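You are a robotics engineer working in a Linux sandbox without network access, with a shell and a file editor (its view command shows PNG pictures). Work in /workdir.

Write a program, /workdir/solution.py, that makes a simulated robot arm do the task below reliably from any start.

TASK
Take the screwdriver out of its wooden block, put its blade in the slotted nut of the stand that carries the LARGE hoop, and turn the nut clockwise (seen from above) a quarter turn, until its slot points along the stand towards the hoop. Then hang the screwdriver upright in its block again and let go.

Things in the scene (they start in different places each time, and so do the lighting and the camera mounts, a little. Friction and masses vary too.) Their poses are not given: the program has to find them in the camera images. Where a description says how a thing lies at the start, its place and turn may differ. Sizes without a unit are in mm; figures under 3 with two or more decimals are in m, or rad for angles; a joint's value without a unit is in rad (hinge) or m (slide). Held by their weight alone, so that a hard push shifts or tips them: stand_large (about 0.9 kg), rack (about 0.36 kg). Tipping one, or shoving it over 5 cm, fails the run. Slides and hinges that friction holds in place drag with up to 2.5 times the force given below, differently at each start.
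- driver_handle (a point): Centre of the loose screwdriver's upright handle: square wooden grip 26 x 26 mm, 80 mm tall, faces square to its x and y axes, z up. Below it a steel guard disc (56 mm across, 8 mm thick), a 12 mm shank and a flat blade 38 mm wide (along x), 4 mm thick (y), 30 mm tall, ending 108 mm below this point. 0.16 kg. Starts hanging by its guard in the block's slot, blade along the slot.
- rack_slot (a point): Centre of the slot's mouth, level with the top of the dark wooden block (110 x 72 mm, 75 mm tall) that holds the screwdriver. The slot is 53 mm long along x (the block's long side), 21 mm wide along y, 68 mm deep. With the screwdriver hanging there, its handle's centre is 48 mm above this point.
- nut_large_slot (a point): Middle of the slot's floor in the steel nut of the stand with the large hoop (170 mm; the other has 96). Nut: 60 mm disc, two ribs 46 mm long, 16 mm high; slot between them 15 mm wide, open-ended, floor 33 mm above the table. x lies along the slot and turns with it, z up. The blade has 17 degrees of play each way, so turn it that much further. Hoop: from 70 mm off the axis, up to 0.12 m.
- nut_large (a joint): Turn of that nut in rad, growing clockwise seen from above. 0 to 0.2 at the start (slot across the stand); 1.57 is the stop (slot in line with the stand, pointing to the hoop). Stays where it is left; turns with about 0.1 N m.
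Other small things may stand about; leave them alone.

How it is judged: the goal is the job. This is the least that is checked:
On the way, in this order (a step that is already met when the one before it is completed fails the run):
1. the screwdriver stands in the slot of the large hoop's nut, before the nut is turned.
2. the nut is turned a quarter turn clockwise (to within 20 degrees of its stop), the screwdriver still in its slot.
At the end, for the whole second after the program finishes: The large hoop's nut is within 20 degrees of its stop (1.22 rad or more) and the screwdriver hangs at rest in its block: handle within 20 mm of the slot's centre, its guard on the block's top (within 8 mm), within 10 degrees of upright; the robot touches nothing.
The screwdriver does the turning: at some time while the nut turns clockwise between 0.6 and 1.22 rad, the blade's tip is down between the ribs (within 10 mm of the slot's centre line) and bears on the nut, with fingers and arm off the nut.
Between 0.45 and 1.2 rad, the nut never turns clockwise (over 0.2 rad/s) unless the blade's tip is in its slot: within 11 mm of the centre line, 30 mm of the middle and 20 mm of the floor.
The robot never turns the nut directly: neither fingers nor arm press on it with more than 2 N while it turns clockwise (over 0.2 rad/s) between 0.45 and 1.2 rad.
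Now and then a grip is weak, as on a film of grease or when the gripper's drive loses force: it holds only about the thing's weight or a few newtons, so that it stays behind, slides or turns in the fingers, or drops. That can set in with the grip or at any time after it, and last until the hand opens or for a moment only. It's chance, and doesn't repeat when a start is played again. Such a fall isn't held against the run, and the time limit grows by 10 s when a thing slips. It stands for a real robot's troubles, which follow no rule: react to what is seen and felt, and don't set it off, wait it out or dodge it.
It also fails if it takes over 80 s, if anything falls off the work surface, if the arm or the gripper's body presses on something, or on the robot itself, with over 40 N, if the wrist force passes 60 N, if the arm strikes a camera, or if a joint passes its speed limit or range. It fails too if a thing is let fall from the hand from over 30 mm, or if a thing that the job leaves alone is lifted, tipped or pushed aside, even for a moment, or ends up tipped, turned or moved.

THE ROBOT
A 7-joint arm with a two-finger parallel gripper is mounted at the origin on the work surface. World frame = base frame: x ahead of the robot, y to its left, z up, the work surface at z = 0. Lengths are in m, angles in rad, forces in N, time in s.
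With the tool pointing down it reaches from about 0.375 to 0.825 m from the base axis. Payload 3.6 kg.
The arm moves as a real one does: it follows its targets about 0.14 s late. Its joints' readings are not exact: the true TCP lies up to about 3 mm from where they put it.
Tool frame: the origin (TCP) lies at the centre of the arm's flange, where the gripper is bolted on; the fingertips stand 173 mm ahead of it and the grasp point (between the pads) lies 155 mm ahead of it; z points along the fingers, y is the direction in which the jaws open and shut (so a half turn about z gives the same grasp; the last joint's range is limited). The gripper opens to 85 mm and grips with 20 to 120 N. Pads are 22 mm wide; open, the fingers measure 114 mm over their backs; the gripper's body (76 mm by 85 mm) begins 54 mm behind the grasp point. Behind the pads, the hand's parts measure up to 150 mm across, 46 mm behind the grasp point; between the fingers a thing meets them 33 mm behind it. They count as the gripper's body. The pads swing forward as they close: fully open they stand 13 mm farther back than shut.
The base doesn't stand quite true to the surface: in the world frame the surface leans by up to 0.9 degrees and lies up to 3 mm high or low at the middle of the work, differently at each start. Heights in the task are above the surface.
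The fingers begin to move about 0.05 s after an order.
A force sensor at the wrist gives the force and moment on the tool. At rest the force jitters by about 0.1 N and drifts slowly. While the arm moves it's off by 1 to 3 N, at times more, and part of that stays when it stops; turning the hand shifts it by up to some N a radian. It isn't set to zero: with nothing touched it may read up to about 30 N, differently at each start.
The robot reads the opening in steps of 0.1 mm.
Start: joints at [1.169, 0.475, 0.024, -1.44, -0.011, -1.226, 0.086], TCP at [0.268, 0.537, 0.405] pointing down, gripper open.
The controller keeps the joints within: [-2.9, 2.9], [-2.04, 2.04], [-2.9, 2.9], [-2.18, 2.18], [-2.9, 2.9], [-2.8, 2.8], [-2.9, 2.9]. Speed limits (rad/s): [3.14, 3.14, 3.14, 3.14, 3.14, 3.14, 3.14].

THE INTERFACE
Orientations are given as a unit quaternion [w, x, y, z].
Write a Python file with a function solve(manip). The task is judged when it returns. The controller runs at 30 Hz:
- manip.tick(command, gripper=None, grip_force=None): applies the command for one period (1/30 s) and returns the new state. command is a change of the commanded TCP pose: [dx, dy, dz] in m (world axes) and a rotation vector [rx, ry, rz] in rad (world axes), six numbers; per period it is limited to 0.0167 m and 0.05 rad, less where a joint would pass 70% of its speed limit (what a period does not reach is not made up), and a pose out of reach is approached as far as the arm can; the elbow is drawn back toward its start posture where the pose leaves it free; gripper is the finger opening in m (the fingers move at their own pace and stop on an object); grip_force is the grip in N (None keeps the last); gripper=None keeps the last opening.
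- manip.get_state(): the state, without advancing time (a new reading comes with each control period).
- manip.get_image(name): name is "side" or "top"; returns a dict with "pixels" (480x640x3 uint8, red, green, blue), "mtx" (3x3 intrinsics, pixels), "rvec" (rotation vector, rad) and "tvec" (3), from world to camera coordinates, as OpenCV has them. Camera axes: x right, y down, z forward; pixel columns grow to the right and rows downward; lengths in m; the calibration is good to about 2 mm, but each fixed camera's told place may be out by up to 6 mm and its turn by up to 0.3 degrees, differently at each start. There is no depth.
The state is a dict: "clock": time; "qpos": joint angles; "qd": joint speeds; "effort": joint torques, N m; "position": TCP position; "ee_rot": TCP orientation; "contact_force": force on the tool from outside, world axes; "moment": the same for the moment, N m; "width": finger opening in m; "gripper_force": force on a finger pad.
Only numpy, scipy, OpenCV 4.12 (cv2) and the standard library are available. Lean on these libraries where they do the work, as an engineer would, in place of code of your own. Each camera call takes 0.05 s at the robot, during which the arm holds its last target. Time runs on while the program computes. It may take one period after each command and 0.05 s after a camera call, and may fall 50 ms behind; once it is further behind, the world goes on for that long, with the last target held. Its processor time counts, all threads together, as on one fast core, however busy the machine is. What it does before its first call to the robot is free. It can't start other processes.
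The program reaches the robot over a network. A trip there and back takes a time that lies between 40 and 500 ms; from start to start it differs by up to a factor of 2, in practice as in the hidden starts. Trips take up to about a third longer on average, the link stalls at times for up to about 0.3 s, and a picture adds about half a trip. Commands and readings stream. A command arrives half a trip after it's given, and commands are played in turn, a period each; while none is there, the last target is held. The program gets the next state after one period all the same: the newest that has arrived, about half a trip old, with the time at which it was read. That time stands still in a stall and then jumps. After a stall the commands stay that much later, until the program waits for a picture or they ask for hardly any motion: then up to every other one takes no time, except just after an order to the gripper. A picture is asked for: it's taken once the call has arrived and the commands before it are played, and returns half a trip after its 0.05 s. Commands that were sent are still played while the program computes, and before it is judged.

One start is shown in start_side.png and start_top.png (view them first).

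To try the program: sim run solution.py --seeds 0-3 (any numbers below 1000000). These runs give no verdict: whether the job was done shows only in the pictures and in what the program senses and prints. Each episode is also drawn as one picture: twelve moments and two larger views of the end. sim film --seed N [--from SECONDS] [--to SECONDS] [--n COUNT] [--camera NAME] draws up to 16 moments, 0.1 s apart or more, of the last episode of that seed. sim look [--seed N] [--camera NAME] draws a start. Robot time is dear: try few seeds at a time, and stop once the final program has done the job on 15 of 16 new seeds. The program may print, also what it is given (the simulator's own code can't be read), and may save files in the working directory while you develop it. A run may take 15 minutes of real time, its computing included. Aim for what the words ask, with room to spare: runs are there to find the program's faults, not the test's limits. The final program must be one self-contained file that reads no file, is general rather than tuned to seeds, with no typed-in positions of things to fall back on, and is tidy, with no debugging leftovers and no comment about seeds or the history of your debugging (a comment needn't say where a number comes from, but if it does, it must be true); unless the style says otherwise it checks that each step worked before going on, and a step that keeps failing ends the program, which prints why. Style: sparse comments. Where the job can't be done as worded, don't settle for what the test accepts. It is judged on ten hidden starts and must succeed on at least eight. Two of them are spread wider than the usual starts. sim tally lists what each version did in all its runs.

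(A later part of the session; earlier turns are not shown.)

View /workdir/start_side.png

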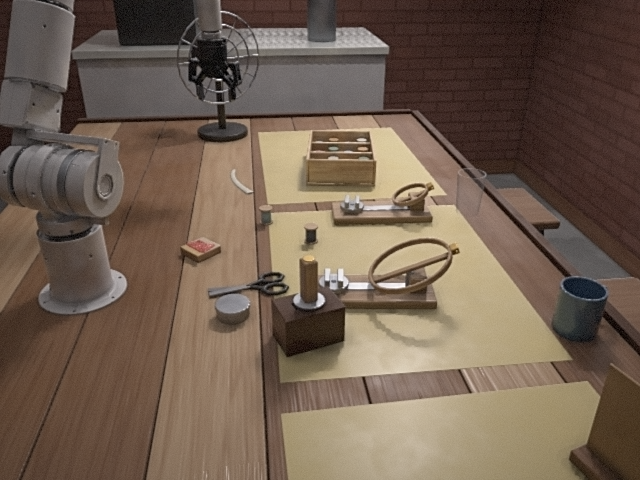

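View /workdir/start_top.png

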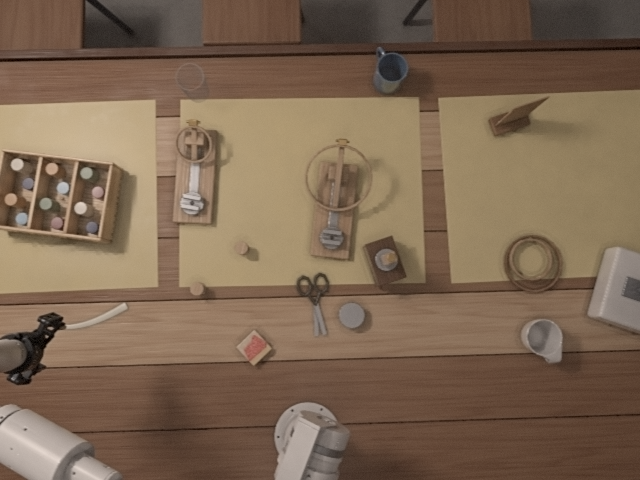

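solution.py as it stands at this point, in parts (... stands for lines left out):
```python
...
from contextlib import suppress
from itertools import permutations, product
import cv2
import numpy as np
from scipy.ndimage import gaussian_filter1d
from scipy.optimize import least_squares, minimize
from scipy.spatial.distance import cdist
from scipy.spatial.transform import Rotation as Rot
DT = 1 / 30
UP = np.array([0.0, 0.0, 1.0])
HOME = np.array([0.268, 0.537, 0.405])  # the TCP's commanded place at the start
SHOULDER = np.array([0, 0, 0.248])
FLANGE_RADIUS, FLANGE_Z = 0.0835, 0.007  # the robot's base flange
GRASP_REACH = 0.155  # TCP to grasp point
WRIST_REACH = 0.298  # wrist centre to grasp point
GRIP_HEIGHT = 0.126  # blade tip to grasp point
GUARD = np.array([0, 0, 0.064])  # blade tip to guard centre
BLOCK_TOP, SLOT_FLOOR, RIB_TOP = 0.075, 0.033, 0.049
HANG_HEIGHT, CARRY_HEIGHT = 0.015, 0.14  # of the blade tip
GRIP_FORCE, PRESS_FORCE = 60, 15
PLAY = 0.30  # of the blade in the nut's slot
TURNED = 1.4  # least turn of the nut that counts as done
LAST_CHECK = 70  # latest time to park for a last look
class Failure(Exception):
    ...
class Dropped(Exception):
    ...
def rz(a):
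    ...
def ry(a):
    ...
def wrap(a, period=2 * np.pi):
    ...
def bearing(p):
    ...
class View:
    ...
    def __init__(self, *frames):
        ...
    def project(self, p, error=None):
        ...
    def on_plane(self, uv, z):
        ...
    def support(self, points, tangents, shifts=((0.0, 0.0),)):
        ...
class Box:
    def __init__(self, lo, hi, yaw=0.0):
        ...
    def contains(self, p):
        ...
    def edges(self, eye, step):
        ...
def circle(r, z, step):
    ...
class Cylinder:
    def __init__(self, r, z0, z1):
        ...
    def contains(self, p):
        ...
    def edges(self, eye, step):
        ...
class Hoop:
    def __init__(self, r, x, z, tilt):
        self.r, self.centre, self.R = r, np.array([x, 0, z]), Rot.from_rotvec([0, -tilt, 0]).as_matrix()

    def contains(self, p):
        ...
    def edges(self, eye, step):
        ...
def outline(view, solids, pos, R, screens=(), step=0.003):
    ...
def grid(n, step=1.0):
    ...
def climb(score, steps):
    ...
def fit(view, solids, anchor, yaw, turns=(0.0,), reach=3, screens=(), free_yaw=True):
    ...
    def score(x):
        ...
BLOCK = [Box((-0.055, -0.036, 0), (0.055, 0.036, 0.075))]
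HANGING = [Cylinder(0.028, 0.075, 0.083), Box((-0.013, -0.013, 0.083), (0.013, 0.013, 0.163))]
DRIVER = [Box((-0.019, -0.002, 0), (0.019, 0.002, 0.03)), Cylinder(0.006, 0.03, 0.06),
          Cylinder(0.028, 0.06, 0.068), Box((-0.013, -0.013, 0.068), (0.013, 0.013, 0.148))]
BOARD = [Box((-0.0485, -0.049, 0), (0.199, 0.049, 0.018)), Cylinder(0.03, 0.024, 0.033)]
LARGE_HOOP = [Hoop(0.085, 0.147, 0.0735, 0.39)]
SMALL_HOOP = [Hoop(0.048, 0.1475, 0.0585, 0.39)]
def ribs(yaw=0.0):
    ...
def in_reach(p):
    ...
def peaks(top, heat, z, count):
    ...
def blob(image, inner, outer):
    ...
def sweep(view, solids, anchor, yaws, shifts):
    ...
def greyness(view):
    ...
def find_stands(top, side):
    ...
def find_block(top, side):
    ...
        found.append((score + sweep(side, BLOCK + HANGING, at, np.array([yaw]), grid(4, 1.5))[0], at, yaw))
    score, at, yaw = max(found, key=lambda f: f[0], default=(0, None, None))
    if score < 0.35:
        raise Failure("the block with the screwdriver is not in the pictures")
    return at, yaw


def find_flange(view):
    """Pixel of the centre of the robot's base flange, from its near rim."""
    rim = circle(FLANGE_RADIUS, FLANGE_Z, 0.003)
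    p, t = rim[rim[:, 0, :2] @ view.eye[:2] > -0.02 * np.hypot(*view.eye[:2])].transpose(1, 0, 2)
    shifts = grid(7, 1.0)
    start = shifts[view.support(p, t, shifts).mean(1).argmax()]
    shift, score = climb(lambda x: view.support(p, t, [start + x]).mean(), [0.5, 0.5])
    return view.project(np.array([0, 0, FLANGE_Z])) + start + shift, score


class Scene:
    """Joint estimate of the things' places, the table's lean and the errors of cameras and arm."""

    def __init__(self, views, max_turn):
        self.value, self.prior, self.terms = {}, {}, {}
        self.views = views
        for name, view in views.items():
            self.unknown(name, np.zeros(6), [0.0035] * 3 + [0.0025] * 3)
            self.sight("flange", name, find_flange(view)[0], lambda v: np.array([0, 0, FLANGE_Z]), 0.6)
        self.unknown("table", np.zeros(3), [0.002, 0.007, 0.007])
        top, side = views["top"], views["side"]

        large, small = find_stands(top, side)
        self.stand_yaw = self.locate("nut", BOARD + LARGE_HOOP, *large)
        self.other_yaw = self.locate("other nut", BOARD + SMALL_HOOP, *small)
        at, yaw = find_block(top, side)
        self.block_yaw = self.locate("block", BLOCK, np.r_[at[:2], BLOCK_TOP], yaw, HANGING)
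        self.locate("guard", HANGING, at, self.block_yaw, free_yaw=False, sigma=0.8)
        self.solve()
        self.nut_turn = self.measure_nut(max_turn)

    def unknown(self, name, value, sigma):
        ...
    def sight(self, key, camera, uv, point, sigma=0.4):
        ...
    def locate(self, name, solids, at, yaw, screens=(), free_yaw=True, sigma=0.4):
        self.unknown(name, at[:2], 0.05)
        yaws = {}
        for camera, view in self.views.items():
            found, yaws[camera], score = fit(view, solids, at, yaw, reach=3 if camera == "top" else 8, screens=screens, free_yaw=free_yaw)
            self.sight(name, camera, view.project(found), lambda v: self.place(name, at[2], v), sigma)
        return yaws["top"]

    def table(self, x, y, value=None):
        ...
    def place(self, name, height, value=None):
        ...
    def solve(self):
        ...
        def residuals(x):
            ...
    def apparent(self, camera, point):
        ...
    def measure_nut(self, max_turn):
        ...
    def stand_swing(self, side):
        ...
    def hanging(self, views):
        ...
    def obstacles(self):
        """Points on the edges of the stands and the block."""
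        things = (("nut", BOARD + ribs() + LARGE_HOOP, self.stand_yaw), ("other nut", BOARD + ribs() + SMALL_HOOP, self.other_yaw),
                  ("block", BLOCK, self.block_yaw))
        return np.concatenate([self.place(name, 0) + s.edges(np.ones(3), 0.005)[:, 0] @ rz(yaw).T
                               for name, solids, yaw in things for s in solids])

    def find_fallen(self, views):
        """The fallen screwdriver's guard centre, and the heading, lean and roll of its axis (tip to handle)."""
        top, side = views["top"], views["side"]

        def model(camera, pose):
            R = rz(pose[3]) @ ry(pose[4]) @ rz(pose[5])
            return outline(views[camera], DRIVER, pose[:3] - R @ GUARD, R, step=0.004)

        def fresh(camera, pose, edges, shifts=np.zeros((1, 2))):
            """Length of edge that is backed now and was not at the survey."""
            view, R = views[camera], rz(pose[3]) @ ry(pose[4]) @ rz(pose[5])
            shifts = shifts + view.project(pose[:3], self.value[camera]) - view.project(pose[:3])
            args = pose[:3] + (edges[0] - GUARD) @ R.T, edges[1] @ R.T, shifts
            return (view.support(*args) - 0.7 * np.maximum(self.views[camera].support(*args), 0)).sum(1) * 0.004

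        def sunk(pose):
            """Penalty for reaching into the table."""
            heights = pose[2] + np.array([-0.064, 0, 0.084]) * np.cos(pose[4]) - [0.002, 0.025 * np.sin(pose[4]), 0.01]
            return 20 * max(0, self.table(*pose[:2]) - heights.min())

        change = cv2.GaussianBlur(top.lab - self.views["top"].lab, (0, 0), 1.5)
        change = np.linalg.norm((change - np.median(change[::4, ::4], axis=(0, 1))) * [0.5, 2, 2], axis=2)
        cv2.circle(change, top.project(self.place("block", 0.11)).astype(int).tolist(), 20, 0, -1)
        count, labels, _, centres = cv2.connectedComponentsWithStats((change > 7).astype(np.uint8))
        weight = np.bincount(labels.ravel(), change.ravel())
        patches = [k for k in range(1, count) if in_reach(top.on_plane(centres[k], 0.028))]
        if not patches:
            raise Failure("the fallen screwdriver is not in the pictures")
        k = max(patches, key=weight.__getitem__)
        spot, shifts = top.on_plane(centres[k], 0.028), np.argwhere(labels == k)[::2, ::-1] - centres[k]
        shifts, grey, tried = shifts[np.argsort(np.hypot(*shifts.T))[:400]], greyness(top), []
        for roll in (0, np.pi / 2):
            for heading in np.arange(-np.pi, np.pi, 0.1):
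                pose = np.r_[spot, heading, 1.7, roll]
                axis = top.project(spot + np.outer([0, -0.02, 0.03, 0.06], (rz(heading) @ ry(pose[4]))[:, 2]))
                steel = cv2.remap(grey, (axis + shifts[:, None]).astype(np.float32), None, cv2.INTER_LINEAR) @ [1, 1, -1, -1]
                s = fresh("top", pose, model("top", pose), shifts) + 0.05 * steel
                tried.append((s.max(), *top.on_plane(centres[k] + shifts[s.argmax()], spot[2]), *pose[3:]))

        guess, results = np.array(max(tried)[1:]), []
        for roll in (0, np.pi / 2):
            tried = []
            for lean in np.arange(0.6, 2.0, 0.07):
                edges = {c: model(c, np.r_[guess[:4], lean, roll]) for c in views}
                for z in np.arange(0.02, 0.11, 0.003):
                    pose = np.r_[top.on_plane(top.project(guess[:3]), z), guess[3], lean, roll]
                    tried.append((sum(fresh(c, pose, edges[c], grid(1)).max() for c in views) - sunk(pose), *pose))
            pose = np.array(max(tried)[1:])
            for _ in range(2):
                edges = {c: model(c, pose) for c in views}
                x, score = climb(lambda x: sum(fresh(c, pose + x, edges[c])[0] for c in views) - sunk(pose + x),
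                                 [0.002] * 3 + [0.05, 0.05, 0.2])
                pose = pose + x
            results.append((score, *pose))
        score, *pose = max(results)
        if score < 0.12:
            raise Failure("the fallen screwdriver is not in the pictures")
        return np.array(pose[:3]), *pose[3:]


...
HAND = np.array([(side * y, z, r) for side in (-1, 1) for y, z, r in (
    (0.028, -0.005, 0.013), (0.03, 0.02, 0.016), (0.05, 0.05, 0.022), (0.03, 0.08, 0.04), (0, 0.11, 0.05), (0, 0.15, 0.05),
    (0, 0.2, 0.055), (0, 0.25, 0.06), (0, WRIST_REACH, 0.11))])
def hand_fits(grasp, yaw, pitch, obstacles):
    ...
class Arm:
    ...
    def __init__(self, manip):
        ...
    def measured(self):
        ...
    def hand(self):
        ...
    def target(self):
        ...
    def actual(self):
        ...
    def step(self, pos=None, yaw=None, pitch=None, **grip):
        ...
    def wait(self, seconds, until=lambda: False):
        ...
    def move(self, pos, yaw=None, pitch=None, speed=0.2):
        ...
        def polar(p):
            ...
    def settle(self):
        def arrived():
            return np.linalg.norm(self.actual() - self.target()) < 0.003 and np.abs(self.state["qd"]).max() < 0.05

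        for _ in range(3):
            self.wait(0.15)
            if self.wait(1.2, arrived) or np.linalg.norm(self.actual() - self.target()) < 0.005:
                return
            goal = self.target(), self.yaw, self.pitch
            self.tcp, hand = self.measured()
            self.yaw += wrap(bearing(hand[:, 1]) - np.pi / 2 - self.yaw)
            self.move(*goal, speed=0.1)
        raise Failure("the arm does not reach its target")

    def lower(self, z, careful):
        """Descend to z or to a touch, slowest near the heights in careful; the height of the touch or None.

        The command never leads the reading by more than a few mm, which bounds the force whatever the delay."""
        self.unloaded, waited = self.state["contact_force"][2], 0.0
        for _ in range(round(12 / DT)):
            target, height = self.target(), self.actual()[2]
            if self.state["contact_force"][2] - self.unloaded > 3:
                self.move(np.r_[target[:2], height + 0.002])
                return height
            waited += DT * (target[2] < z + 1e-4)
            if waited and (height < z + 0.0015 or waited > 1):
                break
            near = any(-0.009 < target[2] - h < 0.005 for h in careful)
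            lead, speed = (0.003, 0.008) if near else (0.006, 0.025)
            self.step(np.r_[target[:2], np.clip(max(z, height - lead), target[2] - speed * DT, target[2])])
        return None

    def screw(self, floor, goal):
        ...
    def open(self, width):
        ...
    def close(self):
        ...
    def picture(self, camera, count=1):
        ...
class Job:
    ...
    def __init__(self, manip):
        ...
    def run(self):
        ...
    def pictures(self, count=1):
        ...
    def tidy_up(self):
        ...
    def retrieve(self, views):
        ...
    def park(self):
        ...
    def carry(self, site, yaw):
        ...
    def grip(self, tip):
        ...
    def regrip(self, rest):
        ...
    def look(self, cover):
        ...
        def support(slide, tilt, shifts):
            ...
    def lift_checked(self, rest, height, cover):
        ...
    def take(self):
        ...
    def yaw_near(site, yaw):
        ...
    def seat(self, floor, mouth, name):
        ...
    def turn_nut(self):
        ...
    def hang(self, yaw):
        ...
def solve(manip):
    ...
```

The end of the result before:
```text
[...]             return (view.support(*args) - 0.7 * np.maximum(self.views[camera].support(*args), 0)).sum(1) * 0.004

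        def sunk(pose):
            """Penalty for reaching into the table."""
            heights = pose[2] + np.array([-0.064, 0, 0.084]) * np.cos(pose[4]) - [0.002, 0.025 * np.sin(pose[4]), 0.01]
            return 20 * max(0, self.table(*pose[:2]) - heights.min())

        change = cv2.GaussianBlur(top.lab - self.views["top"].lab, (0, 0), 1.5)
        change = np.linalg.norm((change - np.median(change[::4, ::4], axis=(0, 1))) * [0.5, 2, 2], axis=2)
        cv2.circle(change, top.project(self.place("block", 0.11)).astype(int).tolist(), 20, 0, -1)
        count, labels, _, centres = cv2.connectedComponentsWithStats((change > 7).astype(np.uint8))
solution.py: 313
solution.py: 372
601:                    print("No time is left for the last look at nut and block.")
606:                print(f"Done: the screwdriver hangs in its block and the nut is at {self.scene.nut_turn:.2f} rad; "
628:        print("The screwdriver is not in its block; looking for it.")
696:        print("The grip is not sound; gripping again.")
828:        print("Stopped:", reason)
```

```bash
cd /workdir; python3 - <<'E'
s=open('solution.py').read()
def sub(a,b):
    global s
    assert a in s,a
    s=s.replace(a,b)
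sub("the errors of cameras and arm.","the cameras' errors.")
sub("(0 to 1)","(-1 to 1)")
sub("Rot.from_rotvec([0, -tilt, 0]).as_matrix()","ry(-tilt)")
sub("shift, score = climb(lambda x: view.support(p, t, [start","shift, _ = climb(lambda x: view.support(p, t, [start")
sub("+ start + shift, score","+ start + shift")
sub("find_flange(view)[0]","find_flange(view)")
sub("grid(7, 1.0)","grid(7)")
sub("""            found, yaws[camera], score = fit(view, solids, at, yaw, reach=3 if camera == "top" else 8, screens=screens, free_yaw=free_yaw)
""","""            reach = 3 if camera == "top" else 8
            found, yaws[camera], _ = fit(view, solids, at, yaw, reach=reach, screens=screens, free_yaw=free_yaw)
""")
sub("""self.stand_yaw), ("other nut", BOARD + ribs() + SMALL_HOOP, self.other_yaw),
""","""self.stand_yaw),
                  ("other nut", BOARD + ribs() + SMALL_HOOP, self.other_yaw),
""")
sub("        top, side = views[\"top\"], views[\"side\"]\n\n        def model","        top = views[\"top\"]\n\n        def model")
sub("BOARD = [","# The stands' sizes are measured from pictures; their frame is on the nut's axis, x towards the hoop.\nBOARD = [")
sub("RESYNC","RESYNC") if "RESYNC" in s else None
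sub("""            goal = self.target(), self.yaw, self.pitch
""","""            # Motion that a speed limit cut off is not made up: start again from the reading.
            goal = self.target(), self.yaw, self.pitch
""")
sub("which bounds the force whatever the delay","which limits the force despite the delay")
open('solution.py','w').write(s)
E
sed -n '385,470p;575,612p' solution.py; sim run solution.py --seeds 100-107
```

```text
            R = rz(pose[3]) @ ry(pose[4]) @ rz(pose[5])
            return outline(views[camera], DRIVER, pose[:3] - R @ GUARD, R, step=0.004)

        def fresh(camera, pose, edges, shifts=np.zeros((1, 2))):
            """Length of edge that is backed now and was not at the survey."""
            view, R = views[camera], rz(pose[3]) @ ry(pose[4]) @ rz(pose[5])
            shifts = shifts + view.project(pose[:3], self.value[camera]) - view.project(pose[:3])
            args = pose[:3] + (edges[0] - GUARD) @ R.T, edges[1] @ R.T, shifts
            return (view.support(*args) - 0.7 * np.maximum(self.views[camera].support(*args), 0)).sum(1) * 0.004

        def sunk(pose):
            """Penalty for reaching into the table."""
            heights = pose[2] + np.array([-0.064, 0, 0.084]) * np.cos(pose[4]) - [0.002, 0.025 * np.sin(pose[4]), 0.01]
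            return 20 * max(0, self.table(*pose[:2]) - heights.min())

        change = cv2.GaussianBlur(top.lab - self.views["top"].lab, (0, 0), 1.5)
        change = np.linalg.norm((change - np.median(change[::4, ::4], axis=(0, 1))) * [0.5, 2, 2], axis=2)
        cv2.circle(change, top.project(self.place("block", 0.11)).astype(int).tolist(), 20, 0, -1)
        count, labels, _, centres = cv2.connectedComponentsWithStats((change > 7).astype(np.uint8))
        weight = np.bincount(labels.ravel(), change.ravel())
        patches = [k for k in range(1, count) if in_reach(top.on_plane(centres[k], 0.028))]
        if not patches:
            raise Failure("the fallen screwdriver is not in the pictures")
        k = max(patches, key=weight.__getitem__)
        spot, shifts = top.on_plane(centres[k], 0.028), np.argwhere(labels == k)[::2, ::-1] - centres[k]
        shifts, grey, tried = shifts[np.argsort(np.hypot(*shifts.T))[:400]], greyness(top), []
        for roll in (0, np.pi / 2):
            for heading in np.arange(-np.pi, np.pi, 0.1):
                pose = np.r_[spot, heading, 1.7, roll]
                axis = top.project(spot + np.outer([0, -0.02, 0.03, 0.06], (rz(heading) @ ry(pose[4]))[:, 2]))
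                steel = cv2.remap(grey, (axis + shifts[:, None]).astype(np.float32), None, cv2.INTER_LINEAR) @ [1, 1, -1, -1]
                s = fresh("top", pose, model("top", pose), shifts) + 0.05 * steel
                tried.append((s.max(), *top.on_plane(centres[k] + shifts[s.argmax()], spot[2]), *pose[3:]))

        guess, results = np.array(max(tried)[1:]), []
        for roll in (0, np.pi / 2):
            tried = []
            for lean in np.arange(0.6, 2.0, 0.07):
                edges = {c: model(c, np.r_[guess[:4], lean, roll]) for c in views}
                for z in np.arange(0.02, 0.11, 0.003):
                    pose = np.r_[top.on_plane(top.project(guess[:3]), z), guess[3], lean, roll]
                    tried.append((sum(fresh(c, pose, edges[c], grid(1)).max() for c in views) - sunk(pose), *pose))
            pose = np.array(max(tried)[1:])
            for _ in range(2):
                edges = {c: model(c, pose) for c in views}
                x, score = climb(lambda x: sum(fresh(c, pose + x, edges[c])[0] for c in views) - sunk(pose + x),
                                 [0.002] * 3 + [0.05, 0.05, 0.2])
                pose = pose + x
            results.append((score, *pose))
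        score, *pose = max(results)
        if score < 0.12:
            raise Failure("the fallen screwdriver is not in the pictures")
        return np.array(pose[:3]), *pose[3:]


# The hand and wrist as balls: offset along the jaws, distance behind the grasp point, radius.
HAND = np.array([(side * y, z, r) for side in (-1, 1) for y, z, r in (
    (0.028, -0.005, 0.013), (0.03, 0.02, 0.016), (0.05, 0.05, 0.022), (0.03, 0.08, 0.04), (0, 0.11, 0.05), (0, 0.15, 0.05),
    (0, 0.2, 0.055), (0, 0.25, 0.06), (0, WRIST_REACH, 0.11))])


def hand_fits(grasp, yaw, pitch, obstacles):
    """Whether the arm can hold the hand so, with room in its joints and clear of things."""
    hand = rz(yaw) @ ry(pitch)
    wrist = grasp + WRIST_REACH * hand[:, 2]
    balls = grasp + HAND[:, :2] @ hand[:, 1:].T
    return (0.435 < np.linalg.norm(wrist - SHOULDER) < 0.86 and abs(wrap(yaw - bearing(wrist))) < 2.2
            and (cdist(balls, obstacles).min(1) > HAND[:, 2]).all())


class Arm:
    """Steers a point fixed in the hand. The hand frame is rz(yaw) ry(pitch), with z up the fingers."""

    def __init__(self, manip):
        self.manip = manip
        self.state = manip.get_state()
        self.tcp, self.yaw, self.pitch = HOME, bearing(self.measured()[1][:, 0]), 0.0
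        self.point = np.zeros(3)
        self.holding = self.weak = False
        self.unloaded = 0.0

    def measured(self):
        tool = Rot.from_quat(self.state["ee_rot"], scalar_first=True).as_matrix()
        return np.array(self.state["position"]), tool * [1, -1, -1]

    def hand(self):
        self.wait(2.0, lambda: self.state["width"] < 0.027 or self.state["gripper_force"] > GRIP_FORCE / 2)
        self.wait(0.3)
        self.holding, self.weak = 0.023 < self.state["width"] < 0.0263, False
        return self.holding

    def picture(self, camera, count=1):
        view = View(*[self.manip.get_image(camera) for _ in range(count)])
        self.state = self.manip.get_state()
        return view


class Job:
    """While the screwdriver is held, the arm's point is the tip of its blade."""

    def __init__(self, manip):
        self.arm = Arm(manip)
        self.home_yaw = self.arm.yaw
        self.scene = None
        self.tilt, self.roll = 0.0, 0.0  # of the screwdriver in the hand
        self.offset, self.sag = np.zeros(3), None  # how the camera and the arm disagree at this site

    def run(self):
        self.scene = start = Scene(self.pictures(2), max_turn=0.2)
        for _ in range(4):
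            with suppress(Dropped):
                self.take()
                if self.scene.nut_turn < TURNED:
                    self.turn_nut()
                self.hang(self.yaw_near(self.scene.place("block", 0), self.scene.block_yaw))
                if self.arm.state["clock"] > LAST_CHECK:
                    print("No time is left for the last look at nut and block.")
                    return
            self.scene = Scene(self.tidy_up(), max_turn=np.pi / 2)
            if self.scene.nut_turn >= TURNED:
                shift = np.linalg.norm(self.scene.value["nut"] - start.value["nut"])
                print(f"Done: the screwdriver hangs in its block and the nut is at {self.scene.nut_turn:.2f} rad; "
                      f"its stand moved {shift * 1000:.0f} mm and {abs(self.scene.stand_yaw - start.stand_yaw):.2f} rad.")
                return
seed 100: ran (42.87 s, 1.72 s of it while the program computed)
  peaks (forces smoothed over 0.04 s; joint_speed as a share of its limit): {'wrist_N': 26.61, 'joint_speed': 0.24}
  printed:
    Done: the screwdriver hangs in its block and the nut is at 1.55 rad; its stand moved 0 mm and 0.00 rad.
seed 101: ran (37.18 s, 1.7 s of it while the program computed)
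  peaks (forces smoothed over 0.04 s; joint_speed as a share of its limit): {'wrist_N': 25.85, 'joint_speed': 0.45}
  printed:
    Done: the screwdriver hangs in its block and the nut is at 1.55 rad; its stand moved 3 mm and 0.01 rad.
seed 102: ran (41.3 s, 1.73 s of it while the program computed)
  peaks (forces smoothed over 0.04 s; joint_speed as a share of its limit): {'wrist_N': 29.19, 'joint_speed': 0.56}
  printed:
    Done: the screwdriver hangs in its block and the nut is at 1.57 rad; its stand moved 0 mm and 0.01 rad.
seed 103: ran (45.4 s, 1.72 s of it while the program computed)
  peaks (forces smoothed over 0.04 s; joint_speed as a share of its limit): {'wrist_N': 27.83, 'joint_speed': 0.28}
  printed:
    Done: the screwdriver hangs in its block and the nut is at 1.57 rad; its stand moved 1 mm and 0.01 rad.
seed 104: ran (42.23 s, 1.68 s of it while the program computed)
  peaks (forces smoothed over 0.04 s; joint_speed as a share of its limit): {'wrist_N': 28.02, 'joint_speed': 0.28}
  printed:
    Done: the screwdriver hangs in its block and the nut is at 1.55 rad; its stand moved 1 mm and 0.01 rad.
seed 105: ran (40.38 s, 1.64 s of it while the program computed)
  peaks (forces smoothed over 0.04 s; joint_speed as a share of its limit): {'wrist_N': 26.02, 'joint_speed': 0.39}
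  printed:
    Done: the screwdriver hangs in its block and the nut is at 1.57 rad; its stand moved 1 mm and 0.00 rad.
seed 106: ran (45.02 s, 1.68 s of it while the program computed)
  peaks (forces smoothed over 0.04 s; joint_speed as a share of its limit): {'wrist_N': 26.03, 'joint_speed': 0.25}
  printed:
    The grip is not sound; gripping again.
    Done: the screwdriver hangs in its block and the nut is at 1.57 rad; its stand moved 0 mm and 0.00 rad.
seed 107: ran (42.77 s, 1.67 s of it while the program computed)
  peaks (forces smoothed over 0.04 s; joint_speed as a share of its limit): {'wrist_N': 26.53, 'joint_speed': 0.44}
  printed:
    The grip is not sound; gripping again.
    Done: the screwdriver hangs in its block and the nut is at 1.57 rad; its stand moved 1 mm and 0.00 rad.
seed 100 drawn, picture: /workdir/pics/film_58_100.png
seed 101 drawn, picture: /workdir/pics/film_58_101.png
seed 102 drawn, picture: /workdir/pics/film_58_102.png
seed 103 drawn, picture: /workdir/pics/film_58_103.png
seed 104 drawn, picture: /workdir/pics/film_58_104.png
seed 105 drawn, picture: /workdir/pics/film_58_105.png
seed 106 drawn, picture: /workdir/pics/film_58_106.png
seed 107 drawn, picture: /workdir/pics/film_58_107.png
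8 run
```

```bash
cd /workdir; sim run solution.py --seeds 108-115 | grep -v drawn; python3 - <<'E'
import cv2,glob,numpy as np
ims=[cv2.imread(glob.glob(f'pics/film_*_{s}.png')[0]) for s in range(100,116)]
t=[np.hstack([i[765:975,110:450],cv2.resize(i[790:1090,790:1130],(238,210),interpolation=cv2.INTER_AREA)]) for i in ims]
t=[cv2.resize(i,None,fx=1.6,fy=1.6,interpolation=cv2.INTER_CUBIC) for i in t]
for k in (0,1): cv2.imwrite(f'end{k}.png',np.vstack([np.hstack(t[k*8+i:k*8+i+2]) for i in (0,2,4,6)]))
E
```

View /workdir/end0.png

View /workdir/end1.png

```text
seed 108: ran (38.04 s, 1.75 s of it while the program computed)
  peaks (forces smoothed over 0.04 s; joint_speed as a share of its limit): {'wrist_N': 26.51, 'joint_speed': 0.39}
  printed:
    Done: the screwdriver hangs in its block and the nut is at 1.55 rad; its stand moved 3 mm and 0.03 rad.
seed 109: ran (44.34 s, 1.68 s of it while the program computed)
  peaks (forces smoothed over 0.04 s; joint_speed as a share of its limit): {'wrist_N': 24.84, 'joint_speed': 0.25}
  printed:
    Done: the screwdriver hangs in its block and the nut is at 1.57 rad; its stand moved 1 mm and 0.01 rad.
seed 110: ran (44.74 s, 1.77 s of it while the program computed)
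  peaks (forces smoothed over 0.04 s; joint_speed as a share of its limit): {'wrist_N': 25.31, 'joint_speed': 0.24}
  printed:
    Done: the screwdriver hangs in its block and the nut is at 1.57 rad; its stand moved 1 mm and 0.01 rad.
seed 111: ran (45.11 s, 1.71 s of it while the program computed)
  peaks (forces smoothed over 0.04 s; joint_speed as a share of its limit): {'wrist_N': 28.16, 'joint_speed': 0.25}
  printed:
    Done: the screwdriver hangs in its block and the nut is at 1.55 rad; its stand moved 1 mm and 0.00 rad.
seed 112: ran (46.31 s, 1.69 s of it while the program computed)
  peaks (forces smoothed over 0.04 s; joint_speed as a share of its limit): {'wrist_N': 27.46, 'joint_speed': 0.31}
  printed:
    Done: the screwdriver hangs in its block and the nut is at 1.50 rad; its stand moved 2 mm and 0.01 rad.
seed 113: ran (37.4 s, 1.74 s of it while the program computed)
  peaks (forces smoothed over 0.04 s; joint_speed as a share of its limit): {'wrist_N': 27.42, 'joint_speed': 0.56}
  printed:
    Done: the screwdriver hangs in its block and the nut is at 1.57 rad; its stand moved 0 mm and 0.00 rad.
seed 114: ran (41.07 s, 1.72 s of it while the program computed)
  peaks (forces smoothed over 0.04 s; joint_speed as a share of its limit): {'wrist_N': 27.23, 'joint_speed': 0.4}
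  printed:
    Done: the screwdriver hangs in its block and the nut is at 1.57 rad; its stand moved 1 mm and 0.01 rad.
seed 115: ran (41.32 s, 1.71 s of it while the program computed)
  peaks (forces smoothed over 0.04 s; joint_speed as a share of its limit): {'wrist_N': 25.52, 'joint_speed': 0.52}
  printed:
    Done: the screwdriver hangs in its block and the nut is at 1.55 rad; its stand moved 2 mm and 0.02 rad.
8 run
```

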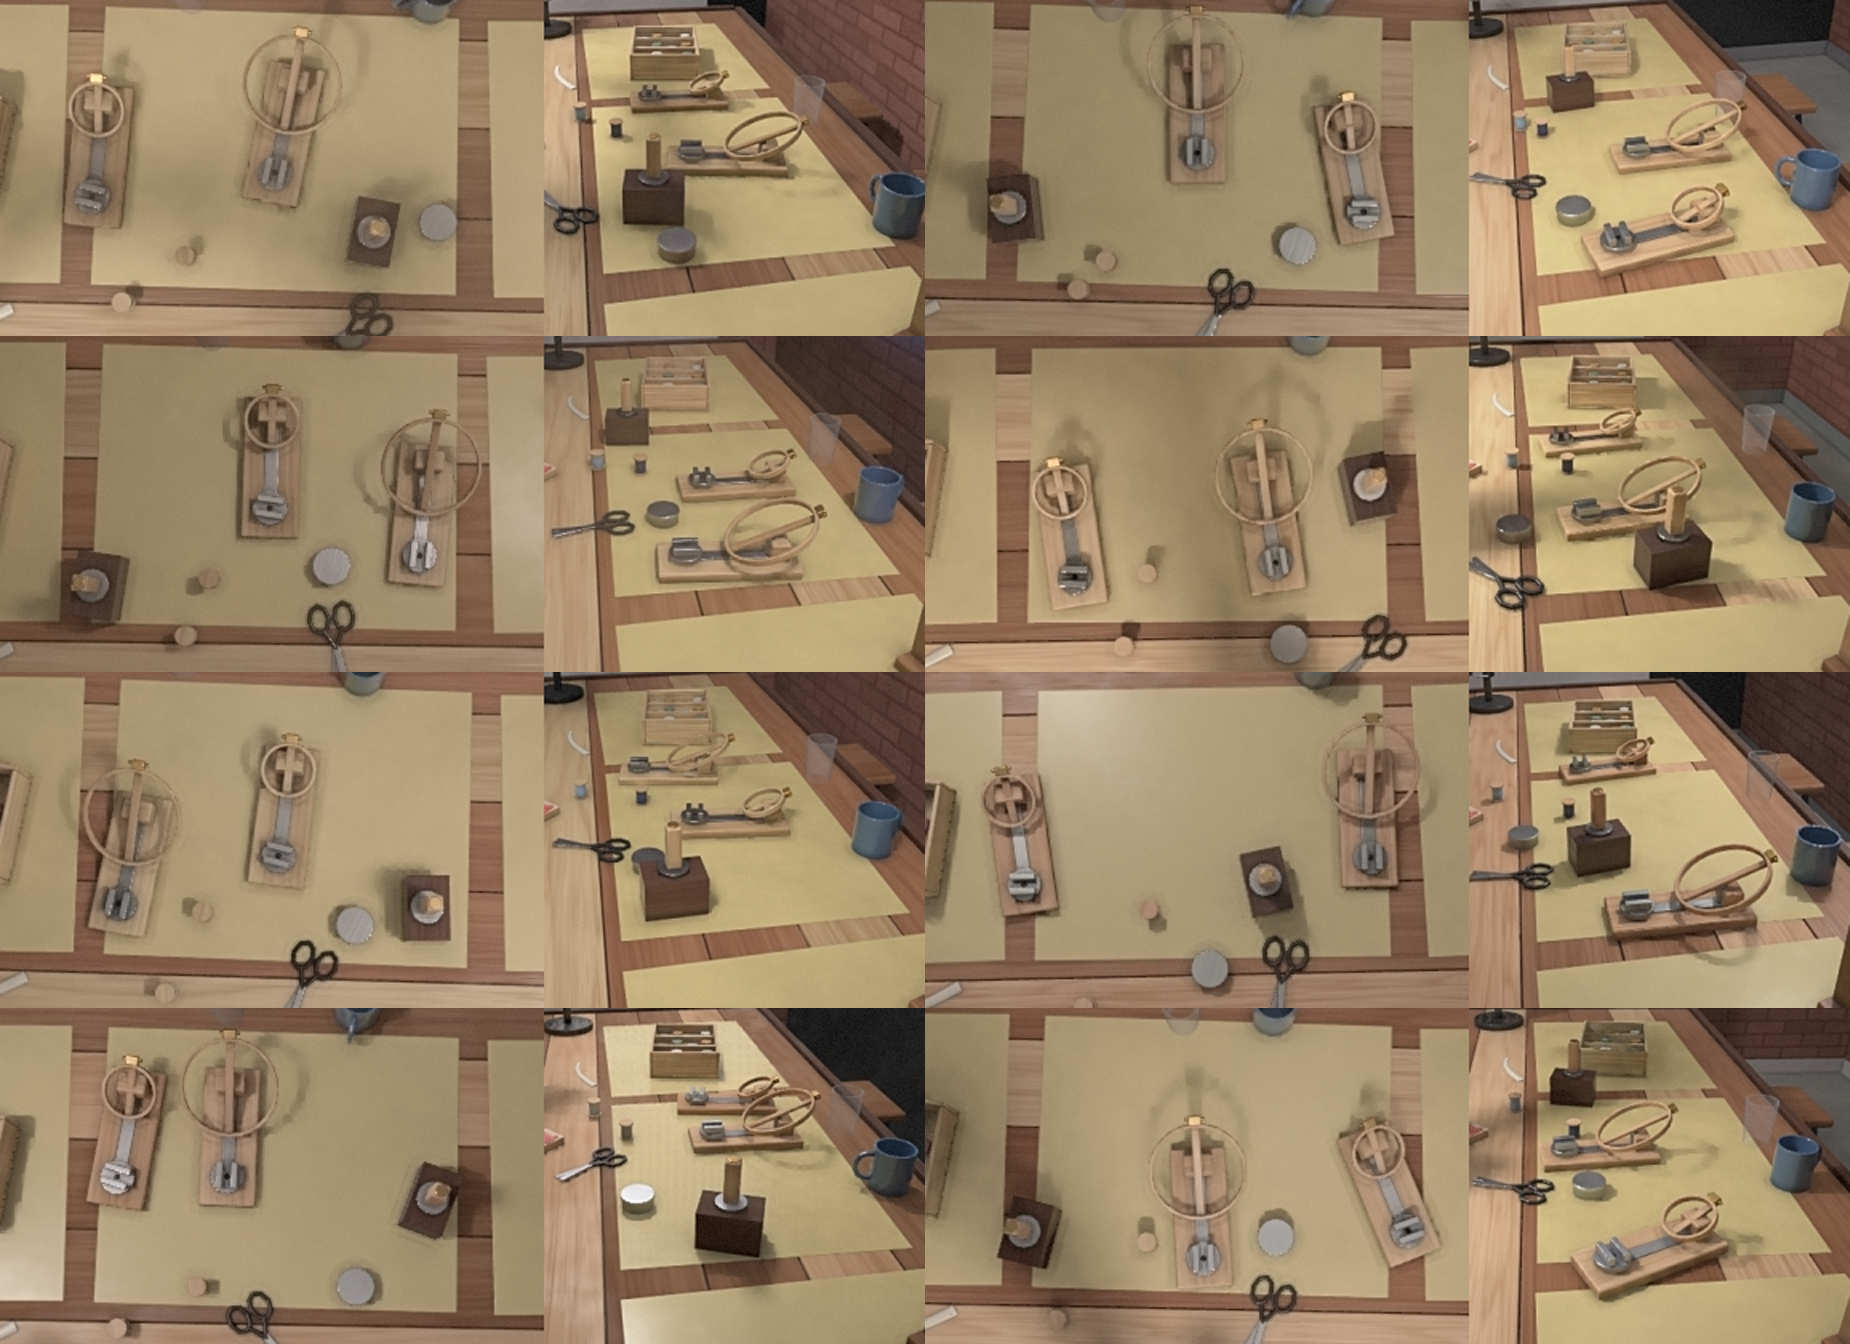

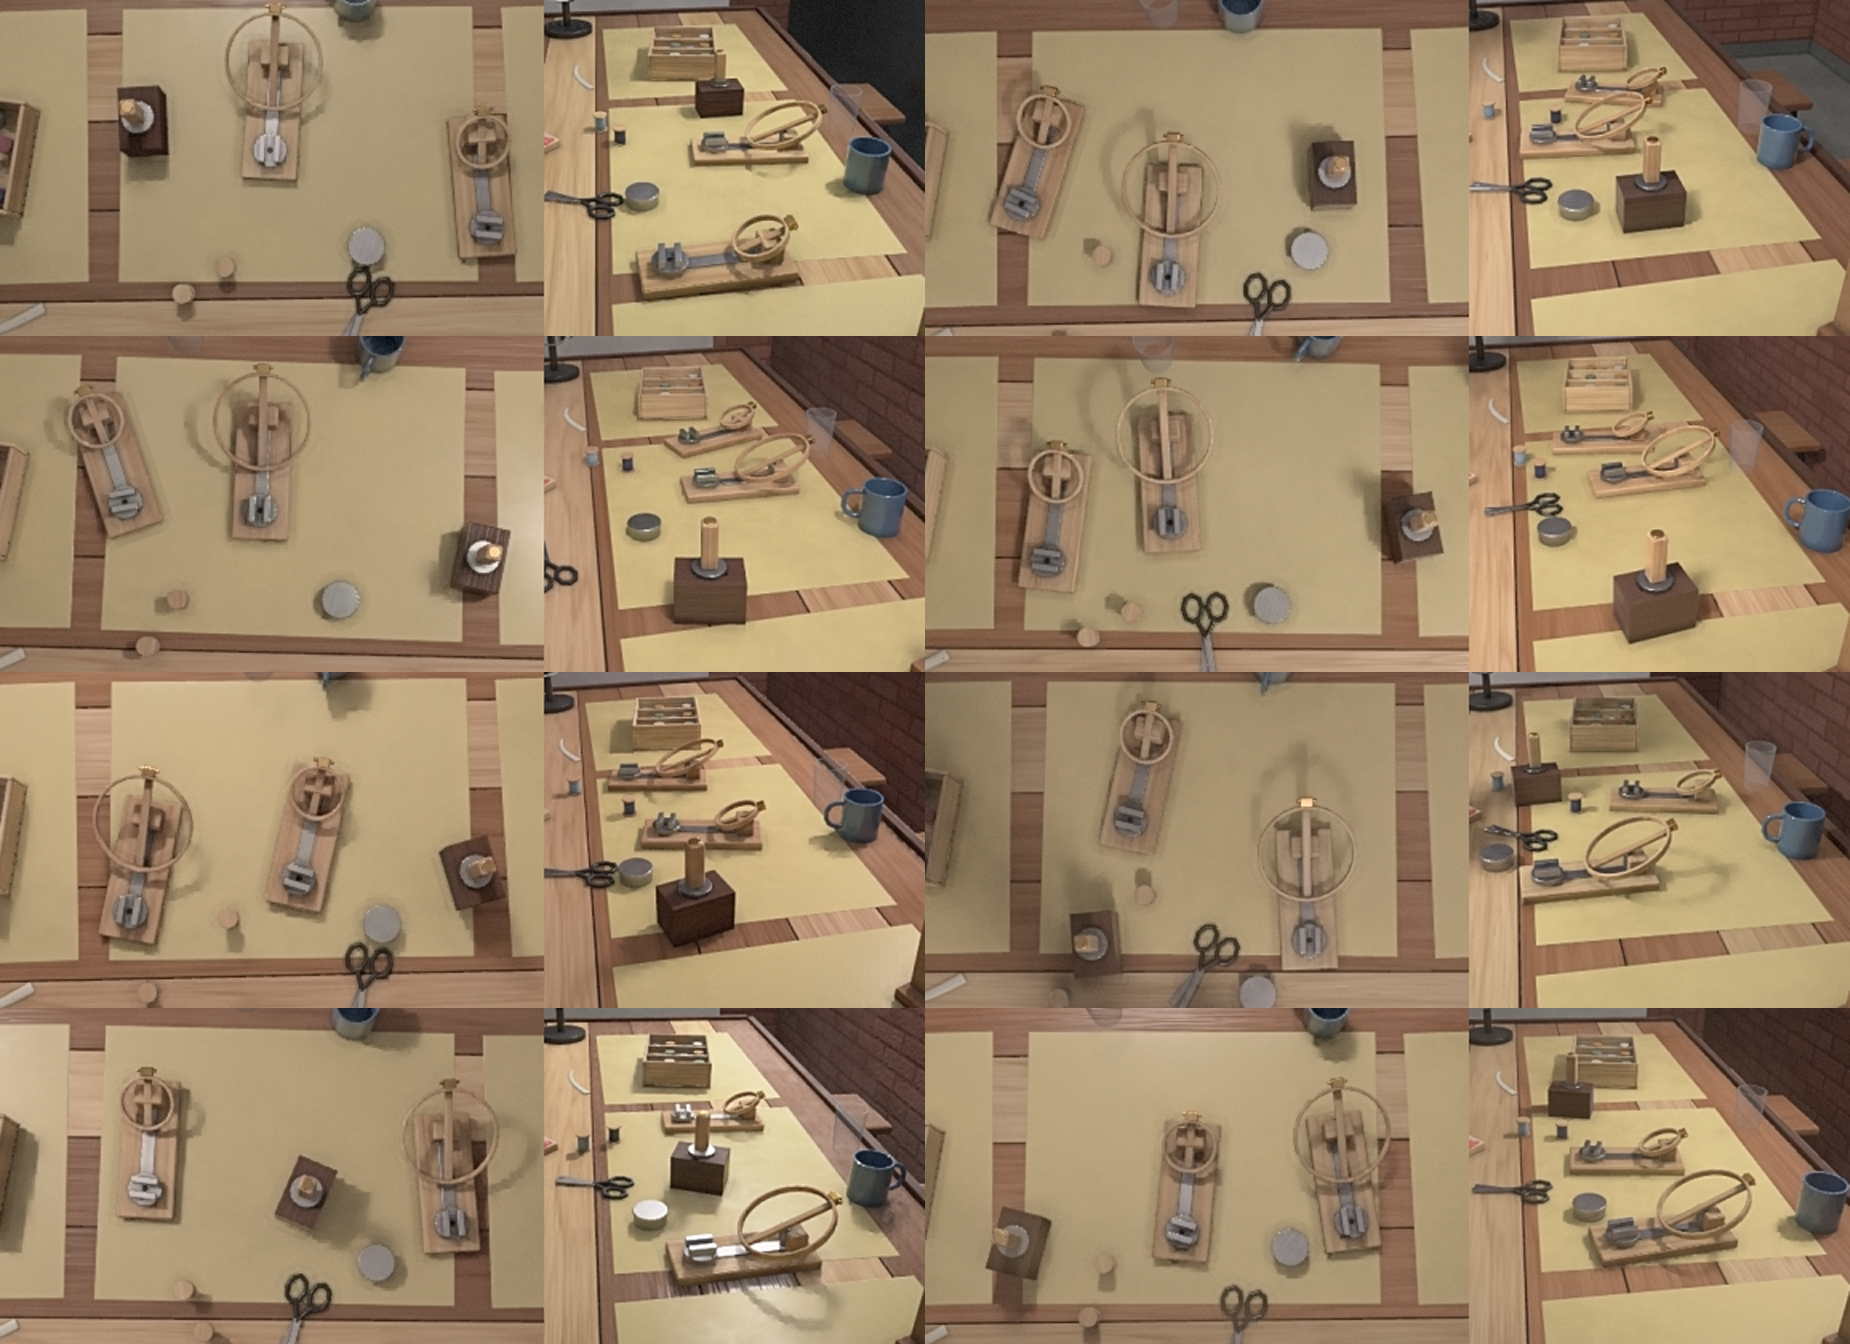

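```bash
cd /workdir; sim tally | tail -30; grep -nE "seed|open\(['\"]|pickle" solution.py; wc -l solution.py
```

```text
version 1, cap.py: 16 runs, on seeds 0-15; peak wrist force 0 N, highest fall 0 mm, largest shift of a thing to be left alone 0 mm
version 2, dev.py: 3 runs, on seeds 0-2; peak wrist force 32 N, highest fall 0 mm, largest shift of a thing to be left alone 0 mm
version 3, dev.py: 4 runs, on seeds 3-6; peak wrist force 30 N, highest fall 0 mm, largest shift of a thing to be left alone 0 mm
version 4, dev.py: 8 runs, on seeds 7-14; peak wrist force 16 N, highest fall 0 mm, largest shift of a thing to be left alone 0 mm
version 5, dev.py: 4 runs, on seeds 3,7,11,14; peak wrist force 32 N, highest fall 0 mm, largest shift of a thing to be left alone 0 mm
version 6, devd.py: 6 runs, on seeds 0-1,8-9,12,15; peak wrist force 16 N, highest fall 112 mm, largest shift of a thing to be left alone 77 mm
version 7, devd.py: 3 runs, on seeds 1,8,15; peak wrist force 27 N, highest fall 109 mm, largest shift of a thing to be left alone 10 mm
version 8, deva.py: 1 runs, on seeds 2; peak wrist force 28 N, highest fall 1 mm, largest shift of a thing to be left alone 0 mm
version 9, devb.py: 2 runs, on seeds 9,12; peak wrist force 38 N, highest fall 9 mm, largest shift of a thing to be left alone 0 mm
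version 10, devd.py: 3 runs, on seeds 1,5,13; peak wrist force 26 N, highest fall 67 mm, largest shift of a thing to be left alone 0 mm
version 11, solution.py as it stands: 16 runs, on seeds 100-115; peak wrist force 29 N, highest fall 0 mm, largest shift of a thing to be left alone 0 mm
832 solution.py
```

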